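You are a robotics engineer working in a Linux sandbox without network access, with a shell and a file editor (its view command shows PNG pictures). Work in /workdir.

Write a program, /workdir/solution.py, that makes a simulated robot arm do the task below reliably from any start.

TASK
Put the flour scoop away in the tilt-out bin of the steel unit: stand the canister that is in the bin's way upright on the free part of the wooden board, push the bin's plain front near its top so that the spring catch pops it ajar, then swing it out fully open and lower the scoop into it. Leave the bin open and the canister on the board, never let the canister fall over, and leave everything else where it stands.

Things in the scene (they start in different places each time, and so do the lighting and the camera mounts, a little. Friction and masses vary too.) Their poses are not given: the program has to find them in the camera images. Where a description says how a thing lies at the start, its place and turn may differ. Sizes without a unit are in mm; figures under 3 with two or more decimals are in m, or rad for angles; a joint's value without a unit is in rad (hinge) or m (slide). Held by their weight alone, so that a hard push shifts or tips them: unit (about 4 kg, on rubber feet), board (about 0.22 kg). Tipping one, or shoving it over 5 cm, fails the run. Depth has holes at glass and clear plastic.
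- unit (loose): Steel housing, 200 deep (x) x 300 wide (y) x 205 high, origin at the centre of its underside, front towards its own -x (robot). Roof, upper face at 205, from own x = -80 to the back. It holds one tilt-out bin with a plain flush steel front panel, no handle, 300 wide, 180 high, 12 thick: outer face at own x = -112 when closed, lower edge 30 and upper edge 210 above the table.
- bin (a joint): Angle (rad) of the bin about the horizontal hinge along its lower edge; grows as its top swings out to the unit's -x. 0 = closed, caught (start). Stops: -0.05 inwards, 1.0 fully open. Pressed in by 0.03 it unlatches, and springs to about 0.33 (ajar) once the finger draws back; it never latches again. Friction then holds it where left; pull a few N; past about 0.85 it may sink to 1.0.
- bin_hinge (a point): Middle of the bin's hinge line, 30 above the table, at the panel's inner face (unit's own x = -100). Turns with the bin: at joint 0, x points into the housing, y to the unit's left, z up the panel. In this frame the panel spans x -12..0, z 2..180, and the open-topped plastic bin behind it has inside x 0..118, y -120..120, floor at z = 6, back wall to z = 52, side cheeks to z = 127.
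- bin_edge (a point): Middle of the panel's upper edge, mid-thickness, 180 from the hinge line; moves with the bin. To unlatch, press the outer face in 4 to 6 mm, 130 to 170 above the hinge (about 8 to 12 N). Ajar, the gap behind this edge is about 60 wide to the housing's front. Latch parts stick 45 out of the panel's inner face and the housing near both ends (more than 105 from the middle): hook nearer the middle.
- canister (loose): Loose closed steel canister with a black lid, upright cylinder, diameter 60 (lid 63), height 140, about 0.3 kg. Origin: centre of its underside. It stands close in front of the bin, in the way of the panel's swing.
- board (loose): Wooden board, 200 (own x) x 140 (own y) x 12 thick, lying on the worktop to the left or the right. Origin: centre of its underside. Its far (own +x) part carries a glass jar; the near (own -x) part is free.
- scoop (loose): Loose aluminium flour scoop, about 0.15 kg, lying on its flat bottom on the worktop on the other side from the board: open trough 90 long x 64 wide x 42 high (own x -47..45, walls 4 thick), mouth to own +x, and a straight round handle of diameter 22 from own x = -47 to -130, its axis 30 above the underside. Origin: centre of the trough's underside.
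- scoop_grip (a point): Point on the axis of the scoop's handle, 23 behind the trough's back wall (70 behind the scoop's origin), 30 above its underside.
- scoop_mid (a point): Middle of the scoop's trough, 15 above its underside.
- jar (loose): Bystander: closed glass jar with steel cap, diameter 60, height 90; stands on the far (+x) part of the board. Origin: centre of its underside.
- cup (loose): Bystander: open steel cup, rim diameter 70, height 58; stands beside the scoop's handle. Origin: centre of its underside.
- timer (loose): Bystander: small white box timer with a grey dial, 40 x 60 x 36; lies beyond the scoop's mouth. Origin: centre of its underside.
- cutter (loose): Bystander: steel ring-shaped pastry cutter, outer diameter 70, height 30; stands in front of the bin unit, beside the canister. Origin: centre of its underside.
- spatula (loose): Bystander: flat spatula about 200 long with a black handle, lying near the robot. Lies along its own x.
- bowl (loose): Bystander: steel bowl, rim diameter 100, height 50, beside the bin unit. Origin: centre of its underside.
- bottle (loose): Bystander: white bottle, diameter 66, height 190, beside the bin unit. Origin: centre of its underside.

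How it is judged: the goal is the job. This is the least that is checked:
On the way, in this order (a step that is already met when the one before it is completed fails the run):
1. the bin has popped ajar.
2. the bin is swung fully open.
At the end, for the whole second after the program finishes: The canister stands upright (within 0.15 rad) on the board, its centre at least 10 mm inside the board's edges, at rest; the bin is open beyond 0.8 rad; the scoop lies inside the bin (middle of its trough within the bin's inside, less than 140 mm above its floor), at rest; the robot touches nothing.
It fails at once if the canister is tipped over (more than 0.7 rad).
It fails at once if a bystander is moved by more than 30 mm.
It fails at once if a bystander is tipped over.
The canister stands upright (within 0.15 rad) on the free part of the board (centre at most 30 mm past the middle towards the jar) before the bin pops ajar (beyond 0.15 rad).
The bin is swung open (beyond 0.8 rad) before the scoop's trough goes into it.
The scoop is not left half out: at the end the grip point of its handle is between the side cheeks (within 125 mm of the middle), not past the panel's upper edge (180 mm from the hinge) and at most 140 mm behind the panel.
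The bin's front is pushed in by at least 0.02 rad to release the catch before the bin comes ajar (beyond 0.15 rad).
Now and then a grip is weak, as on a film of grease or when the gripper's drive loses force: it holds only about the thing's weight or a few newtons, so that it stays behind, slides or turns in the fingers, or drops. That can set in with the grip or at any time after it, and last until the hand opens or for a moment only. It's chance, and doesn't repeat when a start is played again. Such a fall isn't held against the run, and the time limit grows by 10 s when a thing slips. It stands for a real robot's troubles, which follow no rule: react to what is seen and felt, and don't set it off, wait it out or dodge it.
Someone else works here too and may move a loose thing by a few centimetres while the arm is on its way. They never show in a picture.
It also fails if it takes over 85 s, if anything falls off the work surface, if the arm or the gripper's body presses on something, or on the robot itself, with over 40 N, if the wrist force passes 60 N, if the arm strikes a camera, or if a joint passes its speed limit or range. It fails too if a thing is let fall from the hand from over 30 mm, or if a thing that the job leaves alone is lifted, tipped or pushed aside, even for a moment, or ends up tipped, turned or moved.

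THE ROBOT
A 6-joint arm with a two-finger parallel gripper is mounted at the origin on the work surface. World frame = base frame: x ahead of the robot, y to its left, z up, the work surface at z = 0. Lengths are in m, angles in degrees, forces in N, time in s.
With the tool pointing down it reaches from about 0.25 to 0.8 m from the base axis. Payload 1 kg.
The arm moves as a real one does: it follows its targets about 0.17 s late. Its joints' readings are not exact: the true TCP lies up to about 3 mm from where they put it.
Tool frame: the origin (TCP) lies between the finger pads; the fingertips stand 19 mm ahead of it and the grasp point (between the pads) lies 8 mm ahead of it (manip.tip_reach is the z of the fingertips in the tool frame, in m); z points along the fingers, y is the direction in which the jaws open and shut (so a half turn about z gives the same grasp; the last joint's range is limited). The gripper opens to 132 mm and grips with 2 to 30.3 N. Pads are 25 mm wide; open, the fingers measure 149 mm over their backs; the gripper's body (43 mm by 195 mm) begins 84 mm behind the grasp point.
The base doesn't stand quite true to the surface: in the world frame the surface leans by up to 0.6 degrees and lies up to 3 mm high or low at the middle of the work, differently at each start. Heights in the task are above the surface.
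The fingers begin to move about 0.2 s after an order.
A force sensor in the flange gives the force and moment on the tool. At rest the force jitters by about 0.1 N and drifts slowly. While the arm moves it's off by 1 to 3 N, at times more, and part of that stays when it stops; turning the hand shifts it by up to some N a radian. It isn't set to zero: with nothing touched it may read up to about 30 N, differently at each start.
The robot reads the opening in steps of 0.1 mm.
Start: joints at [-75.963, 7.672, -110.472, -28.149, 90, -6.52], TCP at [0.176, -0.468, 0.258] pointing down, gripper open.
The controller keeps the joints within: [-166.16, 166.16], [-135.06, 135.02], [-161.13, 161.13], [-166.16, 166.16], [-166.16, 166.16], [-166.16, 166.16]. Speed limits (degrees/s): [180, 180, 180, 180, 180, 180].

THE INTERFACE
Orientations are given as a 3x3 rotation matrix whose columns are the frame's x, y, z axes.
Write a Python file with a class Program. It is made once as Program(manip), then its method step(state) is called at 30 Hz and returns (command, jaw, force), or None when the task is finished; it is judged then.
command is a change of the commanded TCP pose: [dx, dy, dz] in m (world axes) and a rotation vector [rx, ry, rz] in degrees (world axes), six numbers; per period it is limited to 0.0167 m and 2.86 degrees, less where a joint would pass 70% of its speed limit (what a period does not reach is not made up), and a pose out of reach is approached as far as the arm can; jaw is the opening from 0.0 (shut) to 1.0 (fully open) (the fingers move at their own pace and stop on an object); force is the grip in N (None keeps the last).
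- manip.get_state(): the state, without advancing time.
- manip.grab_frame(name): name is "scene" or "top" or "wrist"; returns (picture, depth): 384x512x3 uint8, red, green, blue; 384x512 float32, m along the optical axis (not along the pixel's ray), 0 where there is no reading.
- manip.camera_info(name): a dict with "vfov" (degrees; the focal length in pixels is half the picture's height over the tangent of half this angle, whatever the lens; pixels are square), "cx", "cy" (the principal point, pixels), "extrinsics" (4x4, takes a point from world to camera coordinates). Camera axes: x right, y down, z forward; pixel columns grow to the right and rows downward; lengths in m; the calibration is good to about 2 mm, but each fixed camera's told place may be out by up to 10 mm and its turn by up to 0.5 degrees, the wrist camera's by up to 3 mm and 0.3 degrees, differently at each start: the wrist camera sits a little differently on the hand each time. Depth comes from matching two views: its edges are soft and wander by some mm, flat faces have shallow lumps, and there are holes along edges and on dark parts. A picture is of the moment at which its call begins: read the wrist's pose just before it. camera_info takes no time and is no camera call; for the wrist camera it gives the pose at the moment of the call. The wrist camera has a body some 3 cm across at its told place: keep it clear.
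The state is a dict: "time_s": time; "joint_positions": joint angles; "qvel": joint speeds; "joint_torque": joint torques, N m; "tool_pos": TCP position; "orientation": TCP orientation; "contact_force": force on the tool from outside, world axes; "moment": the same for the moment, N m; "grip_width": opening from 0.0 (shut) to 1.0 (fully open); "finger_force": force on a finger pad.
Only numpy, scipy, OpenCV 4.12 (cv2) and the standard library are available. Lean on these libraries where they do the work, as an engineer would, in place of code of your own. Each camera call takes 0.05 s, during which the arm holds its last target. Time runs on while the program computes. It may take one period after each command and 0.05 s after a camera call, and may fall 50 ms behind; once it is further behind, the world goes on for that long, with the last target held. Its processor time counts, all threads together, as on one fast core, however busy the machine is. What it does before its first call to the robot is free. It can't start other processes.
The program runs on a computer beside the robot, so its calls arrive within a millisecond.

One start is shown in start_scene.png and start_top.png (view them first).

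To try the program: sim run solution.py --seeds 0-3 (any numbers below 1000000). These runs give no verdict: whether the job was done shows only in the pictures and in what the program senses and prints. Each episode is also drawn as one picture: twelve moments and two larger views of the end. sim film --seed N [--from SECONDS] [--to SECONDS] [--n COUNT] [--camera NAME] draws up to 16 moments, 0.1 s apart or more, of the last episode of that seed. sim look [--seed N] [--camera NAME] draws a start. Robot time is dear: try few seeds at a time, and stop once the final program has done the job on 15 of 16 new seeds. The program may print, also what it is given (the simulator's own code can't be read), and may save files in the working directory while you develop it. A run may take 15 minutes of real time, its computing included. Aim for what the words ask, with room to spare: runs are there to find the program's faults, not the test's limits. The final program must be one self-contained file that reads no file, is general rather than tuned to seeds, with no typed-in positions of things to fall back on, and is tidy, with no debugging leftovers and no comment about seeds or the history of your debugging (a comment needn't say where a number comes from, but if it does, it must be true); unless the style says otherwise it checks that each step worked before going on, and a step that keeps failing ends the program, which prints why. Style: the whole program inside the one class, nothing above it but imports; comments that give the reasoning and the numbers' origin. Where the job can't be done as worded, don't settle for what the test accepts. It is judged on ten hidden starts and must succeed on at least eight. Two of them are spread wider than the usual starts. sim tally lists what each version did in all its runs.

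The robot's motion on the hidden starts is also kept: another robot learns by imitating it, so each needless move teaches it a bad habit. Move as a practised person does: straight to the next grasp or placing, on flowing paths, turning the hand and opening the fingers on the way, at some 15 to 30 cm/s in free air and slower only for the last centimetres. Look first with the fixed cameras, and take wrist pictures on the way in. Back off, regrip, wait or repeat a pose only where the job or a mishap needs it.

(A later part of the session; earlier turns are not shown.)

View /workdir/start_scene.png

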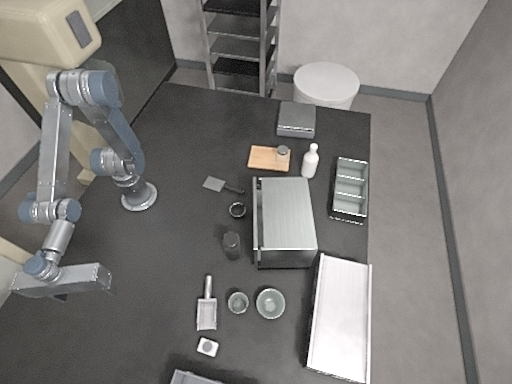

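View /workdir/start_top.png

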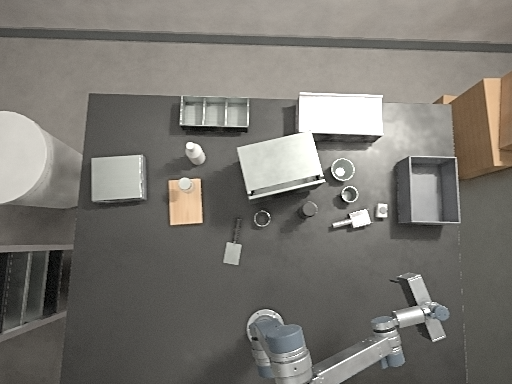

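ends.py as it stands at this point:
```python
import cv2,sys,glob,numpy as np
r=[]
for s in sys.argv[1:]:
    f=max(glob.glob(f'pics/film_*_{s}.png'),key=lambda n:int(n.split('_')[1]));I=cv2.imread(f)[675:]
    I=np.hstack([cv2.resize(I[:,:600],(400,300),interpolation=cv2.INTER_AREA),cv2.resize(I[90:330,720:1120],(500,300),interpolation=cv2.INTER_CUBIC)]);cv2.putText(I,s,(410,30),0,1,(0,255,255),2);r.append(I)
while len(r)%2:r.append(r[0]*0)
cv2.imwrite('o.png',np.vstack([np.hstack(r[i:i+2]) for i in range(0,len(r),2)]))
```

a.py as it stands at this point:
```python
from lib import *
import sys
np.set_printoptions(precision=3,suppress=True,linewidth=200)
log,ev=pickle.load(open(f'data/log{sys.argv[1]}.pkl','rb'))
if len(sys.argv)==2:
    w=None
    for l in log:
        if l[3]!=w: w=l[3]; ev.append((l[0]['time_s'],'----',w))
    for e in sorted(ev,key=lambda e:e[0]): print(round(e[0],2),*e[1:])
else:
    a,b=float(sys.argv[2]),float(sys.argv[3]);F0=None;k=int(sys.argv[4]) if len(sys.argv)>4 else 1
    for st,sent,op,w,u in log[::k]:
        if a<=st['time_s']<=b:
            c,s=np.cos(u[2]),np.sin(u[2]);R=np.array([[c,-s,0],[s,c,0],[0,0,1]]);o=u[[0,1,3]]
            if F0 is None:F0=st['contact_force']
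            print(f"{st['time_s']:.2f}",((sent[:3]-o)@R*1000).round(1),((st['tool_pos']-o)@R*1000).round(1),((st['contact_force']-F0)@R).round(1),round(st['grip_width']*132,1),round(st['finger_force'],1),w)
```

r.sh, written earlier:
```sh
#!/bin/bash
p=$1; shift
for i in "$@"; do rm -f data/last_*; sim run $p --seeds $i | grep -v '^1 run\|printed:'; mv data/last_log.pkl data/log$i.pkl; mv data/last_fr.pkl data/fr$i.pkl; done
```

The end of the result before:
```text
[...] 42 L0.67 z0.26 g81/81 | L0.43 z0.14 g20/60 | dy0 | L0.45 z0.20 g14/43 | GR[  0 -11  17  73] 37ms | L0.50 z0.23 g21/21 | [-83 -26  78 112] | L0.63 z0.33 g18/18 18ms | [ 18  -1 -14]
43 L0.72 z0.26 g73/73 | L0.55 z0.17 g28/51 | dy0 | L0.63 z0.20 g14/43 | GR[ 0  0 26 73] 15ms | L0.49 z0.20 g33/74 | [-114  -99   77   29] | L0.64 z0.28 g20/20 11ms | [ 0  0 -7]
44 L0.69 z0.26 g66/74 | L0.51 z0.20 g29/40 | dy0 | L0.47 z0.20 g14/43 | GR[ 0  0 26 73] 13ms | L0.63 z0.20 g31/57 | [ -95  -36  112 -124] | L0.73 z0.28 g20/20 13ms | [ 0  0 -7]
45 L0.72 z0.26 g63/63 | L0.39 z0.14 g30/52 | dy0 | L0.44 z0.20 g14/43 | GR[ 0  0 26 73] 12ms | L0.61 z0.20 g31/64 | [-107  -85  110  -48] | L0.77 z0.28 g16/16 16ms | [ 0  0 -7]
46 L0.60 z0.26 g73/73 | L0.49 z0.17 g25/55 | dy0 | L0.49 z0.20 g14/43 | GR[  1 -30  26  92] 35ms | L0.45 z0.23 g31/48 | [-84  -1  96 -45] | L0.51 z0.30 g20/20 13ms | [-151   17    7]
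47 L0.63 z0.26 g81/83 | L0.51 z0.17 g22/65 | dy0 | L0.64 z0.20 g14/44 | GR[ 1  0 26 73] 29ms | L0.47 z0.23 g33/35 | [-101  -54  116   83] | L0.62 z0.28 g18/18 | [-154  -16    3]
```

```bash
cd /workdir; ./r.sh dev.py 14 39 4 5 6 7 8 9 | grep -v drawn; python3 ends.py 14 39 4 5 6 7 8 9
```

View /workdir/o.png

```text
seed 14: ran (26.29 s, 0.33 s of it while the program computed)
  peaks (forces smoothed over 0.04 s; joint_speed as a share of its limit): {'wrist_N': 11.73, 'joint_speed': 0.33}
      7.4 s: the canister is on the board
     12.0 s: the bin is ajar at 0.33 rad
     13.7 s: the bin is open at 0.96 rad
     24.9 s: the scoop is in the bin
     24.9 s: done
seed 39: ran (17.26 s, 0.34 s of it while the program computed)
  peaks (forces smoothed over 0.04 s; joint_speed as a share of its limit): {'wrist_N': 11.78, 'joint_speed': 0.39}
      7.4 s: the canister is on the board
     12.2 s: the bin is ajar at 0.32 rad
     14.0 s: the bin is open at 0.95 rad
     15.9 s: scoop: moved
    Stopped: there is no room to grasp the scoop
seed 4: ran (22.32 s, 0.23 s of it while the program computed)
  peaks (forces smoothed over 0.04 s; joint_speed as a share of its limit): {'wrist_N': 11.63, 'joint_speed': 0.36}
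      7.3 s: the canister is on the board
     11.7 s: the bin is ajar at 0.32 rad
     13.5 s: the bin is open at 0.96 rad
     20.9 s: the scoop is in the bin
     20.9 s: done
seed 5: ran (28.17 s, 0.33 s of it while the program computed)
  peaks (forces smoothed over 0.04 s; joint_speed as a share of its limit): {'wrist_N': 12.8, 'joint_speed': 0.39}
      7.5 s: the canister is on the board
     11.7 s: the bin is ajar at 0.32 rad
     13.5 s: the bin is open at 0.95 rad
     18.0 s: scoop: dropped
     26.8 s: the scoop is in the bin
     26.8 s: done
seed 6: ran (22.97 s, 0.28 s of it while the program computed)
  peaks (forces smoothed over 0.04 s; joint_speed as a share of its limit): {'wrist_N': 11.57, 'joint_speed': 0.54}
      7.8 s: the canister is on the board
     12.7 s: the bin is ajar at 0.33 rad
     14.4 s: the bin is open at 0.95 rad
     21.6 s: the scoop is in the bin
     21.6 s: done
seed 7: ran (24.3 s, 0.23 s of it while the program computed)
  peaks (forces smoothed over 0.04 s; joint_speed as a share of its limit): {'wrist_N': 11.37, 'joint_speed': 0.26}
      8.0 s: the canister is on the board
     13.2 s: the bin is ajar at 0.33 rad
     15.0 s: the bin is open at 0.96 rad
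     22.9 s: the scoop is in the bin
     22.9 s: done
seed 8: ran (23.7 s, 0.27 s of it while the program computed)
  peaks (forces smoothed over 0.04 s; joint_speed as a share of its limit): {'wrist_N': 11.74, 'joint_speed': 0.32}
      7.5 s: the canister is on the board
     12.0 s: the bin is ajar at 0.33 rad
     13.8 s: the bin is open at 0.97 rad
     22.4 s: the scoop is in the bin
     22.4 s: done
seed 9: ran (23.37 s, 0.22 s of it while the program computed)
  peaks (forces smoothed over 0.04 s; joint_speed as a share of its limit): {'wrist_N': 11.67, 'joint_speed': 0.34}
      7.7 s: the canister is on the board
     12.6 s: the bin is ajar at 0.33 rad
     14.4 s: the bin is open at 0.96 rad
     22.1 s: the scoop is in the bin
     22.1 s: done
```

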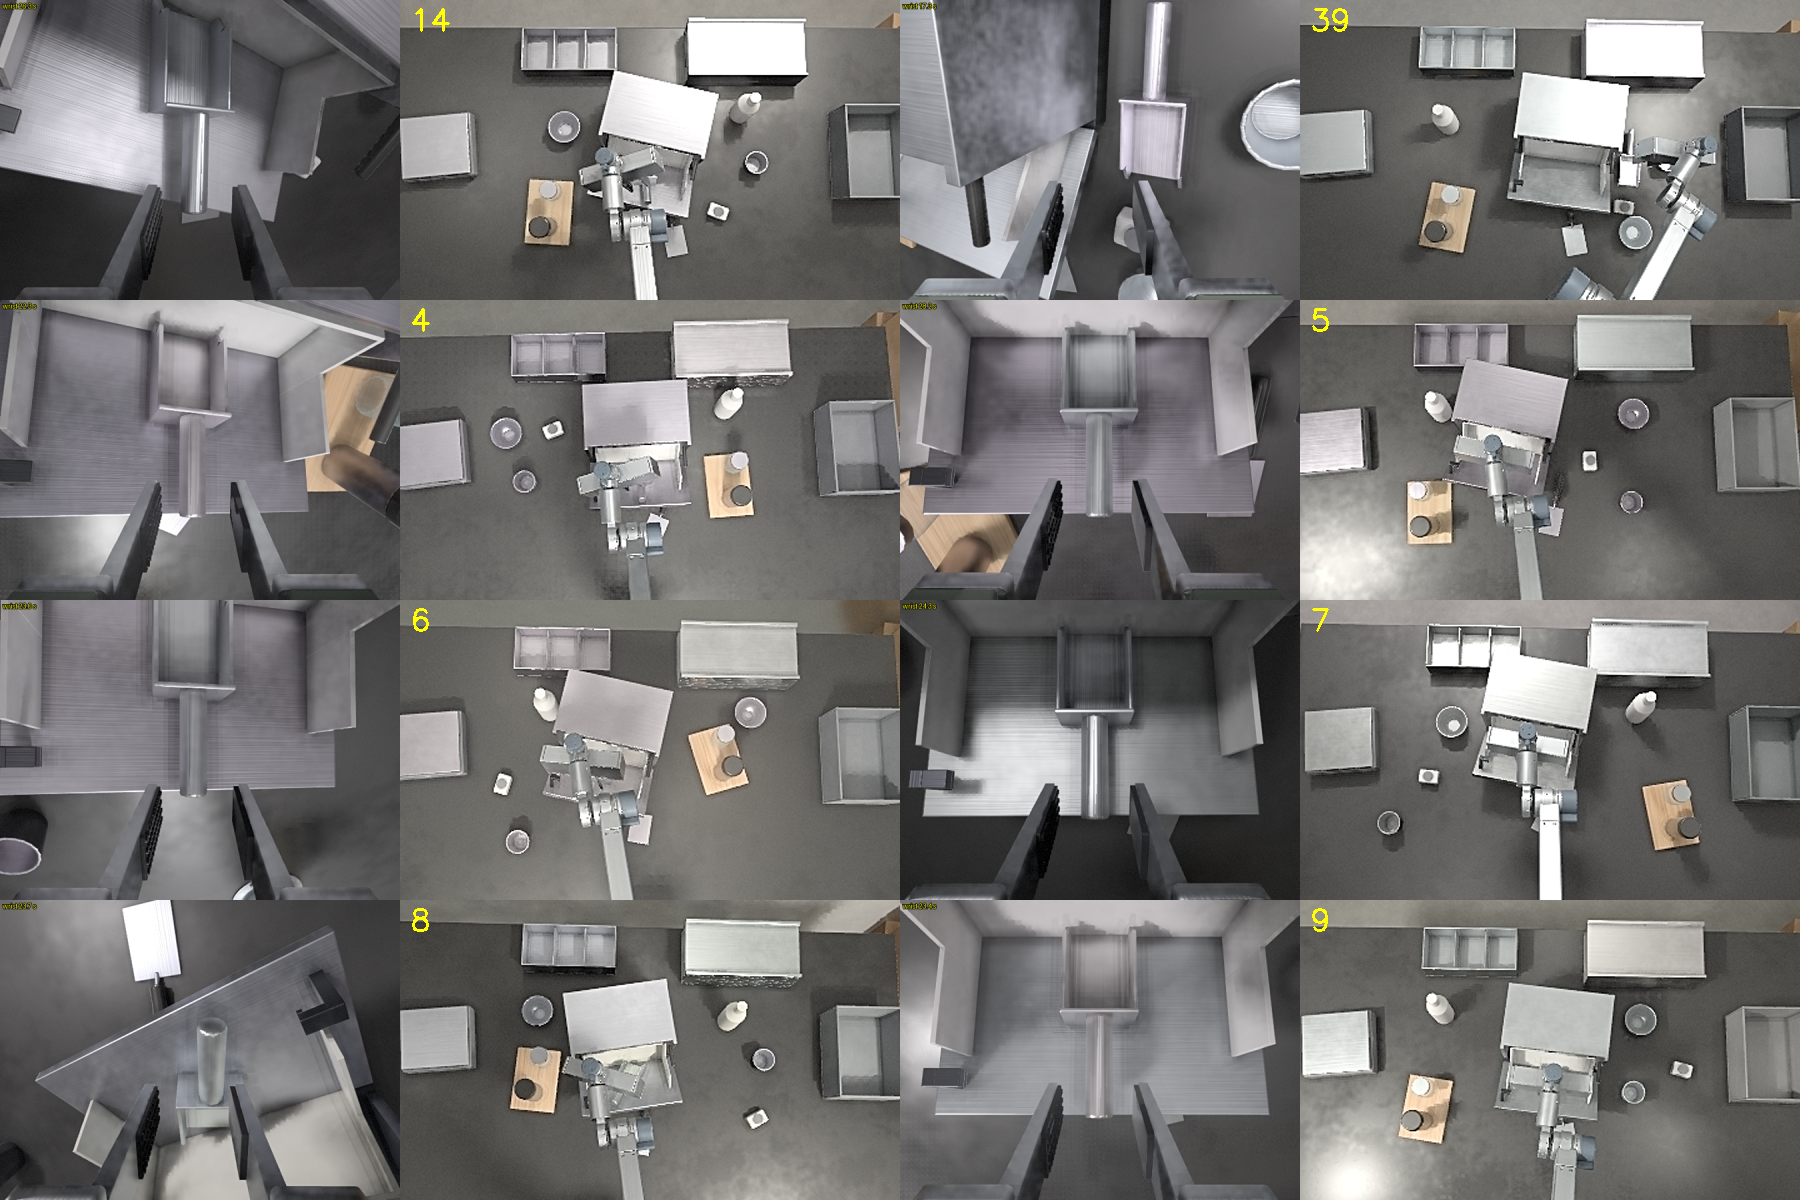

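```bash
cd /workdir; python3 a.py 5 | sed -n '/pick_scoop/,$p'; python3 a.py 5 17.0 18.3 2; python3 a.py 39 | tail; python3 a.py 39 | head -6; python3 - <<'E'
import pickle,numpy as np
for i in (0,1,3,4,5,6,7,8,9,14,39):
    log,ev=pickle.load(open(f'data/log{i}.pkl','rb'))
    c=[(l[0]['finger_force'],l[0]['grip_width']*132) for l in log if l[3].startswith('put_canister/follow')];s=[(l[0]['finger_force'],l[0]['grip_width']*132) for l in log if l[3].startswith('put_scoop/follow')] or [(0,0)]
    q=np.array([abs(l[0]['qvel']).max() for l in log]);k=q.argmax()
    print(i,np.min(c,0).round(1),np.max(c,0).round(1),np.min(s,0).round(1),round(q[k]),round(log[k][0]['time_s'],1),log[k][3],log[k][0]['qvel'].round())
E
sim film --seed 5 --from 16.8 --to 20 --n 12 --camera wrist
```

```text
13.46 ---- pick_scoop/follow
13.51 bin 0.9507391761781596
15.82 find_scoop [ 0.533 -0.277  1.396] 0.25 0.87
16.11 find_scoop [ 0.533 -0.274  1.396] 0.58 0.85
16.11 settle_scoop [ 0.532 -0.275 -0.006] [80.8  0.   0. ] 1.0
16.39 find_scoop [ 0.532 -0.275  1.409] 0.75 0.87
16.39 settle_scoop [ 0.532 -0.274 -0.006] [80.7  0.   0. ] 0.99
16.68 find_scoop [ 0.532 -0.274  1.409] 0.77 0.87
16.68 settle_scoop [ 0.532 -0.275 -0.006] [80.6  0.   0. ] 0.98
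17.21 ---- pick_scoop/set_jaw/wait
17.54 ---- pick_scoop/set_jaw
17.57 ---- put_scoop/follow
17.99 held (array([-1.4, -0. ,  4.3]), 24.3)
18.02 ---- refind_scoop/set_jaw/wait
18.32 ---- refind_scoop/set_jaw
18.46 ---- refind_scoop/rise_to_look/follow
19.19 ---- refind_scoop/rise_to_look/wait
19.39 ---- pick_scoop/follow
19.44 discover_scoop [ 0.525 -0.35   0.031] [-80.2 -15.4  22.3] 0.53
19.44 discover_scoop [ 0.526 -0.359 -0.   ] [-98.9   6.   73.2] 0.71
19.44 discover_scoop [ 0.505 -0.349  0.031] [-119.4    7.1 -165.7] 0.72
19.44 discover_scoop [ 0.512 -0.357 -0.002] [-100.1    3.1  -66.2] 0.75
19.44 discover_scoop [ 0.533 -0.272 -0.004] [79.9 -1.1  1.1] 0.95
19.49 discover_scoop [ 0.532 -0.272 -0.004] [79.9 -1.2  1.6] 0.95
19.49 discover_scoop [ 0.534 -0.271  0.047] [  79.9    4.2 -178.8] 0.89
19.49 discover_scoop [ 0.539 -0.272  0.038] [  81.6    8.1 -162.4] 0.78
19.71 find_scoop [ 0.533 -0.272  1.395] 0.77 0.89
19.71 settle_scoop [ 0.532 -0.274 -0.006] [80.  0.  0.] 0.98
19.99 find_scoop [ 0.532 -0.274  1.397] 0.76 0.89
19.99 settle_scoop [ 0.532 -0.274 -0.006] [80.1  0.   0. ] 0.97
20.27 find_scoop [ 0.532 -0.274  1.398] 0.78 0.9
20.27 settle_scoop [ 0.531 -0.274 -0.006] [80.5  0.   0. ] 0.97
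20.81 ---- pick_scoop/set_jaw/wait
21.11 ---- pick_scoop/set_jaw
21.18 ---- put_scoop/follow
21.59 held (array([0.4, 0. , 7.9]), 24.4)
21.81 held (array([0.7, 0. , 8. ]), 24.5)
22.23 held (array([0.1, 0. , 7.9]), 24.2)
22.64 held (array([1. , 0. , 8.4]), 24.4)
23.06 held (array([0.5, 0. , 8. ]), 24.4)
23.48 held (array([0.6, 0. , 7.9]), 24.5)
23.89 held (array([0.4, 0. , 7.8]), 24.2)
24.31 held (array([0.2, 0. , 7.7]), 24.6)
24.73 held (array([0.9, 0. , 7.9]), 24.9)
25.59 ---- put_scoop/feel_on
25.62 ---- refind_scoop/set_jaw/wait
25.93 ---- refind_scoop/set_jaw
25.96 ---- refind_scoop/rise_to_look/follow
26.56 ---- refind_scoop/rise_to_look/wait
26.76 ---- 
26.81 settle_scoop [0.564 0.108 0.056] [-12.7  32.3  -1.6] 0.97
17.04 [ -84.9 -460.5   36.3] [ -85.  -467.4   49. ] [0. 0. 0.] 42.0 0.0 pick_scoop/follow
17.11 [ -84.9 -459.1   33.3] [ -84.6 -465.4   45.1] [0.1 0.1 0.2] 42.0 0.0 pick_scoop/follow
17.18 [ -85.  -458.5   32.3] [ -84.4 -463.5   41.5] [ 1.4  0.2 -0.1] 42.0 0.0 pick_scoop/follow
17.24 [ -85.  -458.5   32.3] [ -84.6 -461.7   37.9] [ 1.2  0.4 -0.8] 42.0 0.0 pick_scoop/set_jaw/wait
17.31 [ -85.  -458.5   32.3] [ -84.9 -460.2   35.2] [-0.  -0.4  0.3] 42.0 0.0 pick_scoop/set_jaw/wait
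17.38 [ -85.  -458.5   32.3] [ -84.9 -459.5   34. ] [-0.1  0.2 -0.1] 42.0 0.0 pick_scoop/set_jaw/wait
17.44 [ -85.  -458.5   32.3] [ -84.7 -459.4   33.7] [-0.5 -0.1 -0. ] 39.3 0.0 pick_scoop/set_jaw/wait
17.51 [ -85.  -458.5   32.3] [ -84.5 -459.4   33.7] [ 0.2 -0.2 -0.8] 27.0 0.0 pick_scoop/set_jaw/wait
17.57 [ -85.  -458.5   33.4] [ -84.5 -459.3   33.7] [-0.2 -0.7 -0.2] 21.6 29.9 put_scoop/follow
17.64 [ -85.  -458.5   37.3] [ -84.5 -459.3   33.7] [-0.7 -0.1 -0. ] 21.6 29.9 put_scoop/follow
17.71 [ -85.  -458.5   45. ] [ -84.5 -459.3   33.7] [-0.2 -0.3 -0.3] 21.6 29.9 put_scoop/follow
17.77 [ -85.  -458.5   56.4] [ -85.  -459.    33.8] [ 0.3  0.2 -3.3] 21.8 8.0 put_scoop/follow
17.84 [ -85.  -458.5   71.3] [ -86.3 -458.2   36.9] [-0.2 -0.2 -4.4] 21.8 5.3 put_scoop/follow
17.91 [ -85.  -458.5   89. ] [ -86.6 -457.9   45.3] [ 0.8 -0.4 -2.3] 21.7 5.2 put_scoop/follow
18.02 [ -85.  -458.5  105.2] [ -87.2 -457.6   67.7] [0.4 2.1 1. ] 3.3 0.0 refind_scoop/set_jaw/wait
18.09 [ -85.  -458.5  105.2] [ -87.  -457.6   80.6] [ 1.8  0.9 -0.7] 0.8 0.0 refind_scoop/set_jaw/wait
18.16 [ -85.  -458.5  105.2] [ -86.3 -458.1   92.3] [-1.  -0.3  1. ] 0.4 0.0 refind_scoop/set_jaw/wait
18.23 [ -85.  -458.5  105.2] [ -85.6 -458.6   99.8] [-0.5 -0.3  0.1] 0.4 0.0 refind_scoop/set_jaw/wait
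18.29 [ -85.  -458.5  105.2] [ -85.4 -458.7  102.8] [-0.5  0.5 -0.6] 8.7 0.0 refind_scoop/set_jaw/wait
7.43 ---- pop_bin/follow
10.57 ---- pop_bin
10.9 ---- hook_over/follow
12.13 ---- pull_bin/follow
12.18 bin 0.3248183560764036
13.92 ---- pick_scoop/follow
13.97 bin 0.9530642987896184
15.82 ---- 
15.87 find_scoop [ 0.55  -0.266  3.072] 0.67 0.87
15.87 settle_scoop [ 0.551 -0.267 -0.003] [175.7   0.    0. ] 0.98
0.0 ---- pick_canister/follow
0.1 find_unit [ 0.691 -0.07  -0.097] 0.81 0.92
0.1 find_canister [ 0.484 -0.119  0.   ] 0.87 0.9
0.1 find_board [0.392 0.303 2.976] 0.78 0.94
0.25 find_scoop [ 0.556 -0.282  3.142] 0.74 0.58
0.25 find_scoop [ 0.556 -0.276  3.072] 0.79 0.66
0 [29.9 59.2] [30.  59.2] [ 0.  21.6] 70 20.8 put_scoop/follow [-19. -11.  -8.  -0.   3. -70.]
1 [29.9 59.3] [30.  59.3] [ 0.  21.4] 52 19.8 put_scoop/follow [ -9. -12.  11.  40. -10.  52.]
3 [ 9.1 59.2] [30.  59.7] [ 0.  21.4] 69 18.3 put_scoop/follow [-20. -45.  -0.  69.  14.   0.]
4 [24.3 59.2] [30.  59.6] [30.  21.6] 65 17.8 put_scoop/follow [-24. -45.  -0.  65.  12. -17.]
5 [29.8 59.2] [29.9 59.2] [ 4.2 18.7] 71 14.7 pick_scoop/follow [-35.   0.   0.   0.  23. -71.]
6 [16.5 59.2] [30.1 59.3] [30.  21.4] 97 18.3 put_scoop/follow [  0. -52.  23.  97. -14.  35.]
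7 [29.9 59.2] [29.9 59.2] [30.  21.6] 46 18.9 put_scoop/follow [ -0. -46.  -3.  43.  -0.  -0.]
8 [30.  59.3] [30.  59.3] [30.  21.6] 57 14.6 pick_scoop/follow [-21.  -0.  33.  57.  -0. -34.]
9 [30.  59.6] [30.  59.6] [30.  21.6] 61 18.4 put_scoop/follow [ 19. -54.  -7.  61. -12.   8.]
14 [30.  59.4] [30.  59.4] [30.  21.4] 60 14.4 pick_scoop/follow [ -0. -39.  22.  60.   0.  -0.]
39 [29.9 59.7] [29.9 59.7] [0 0] 68 15.8  [ -7.  47.  68.  47.   6. -16.]
picture: /workdir/pics/part_0_5.png
```

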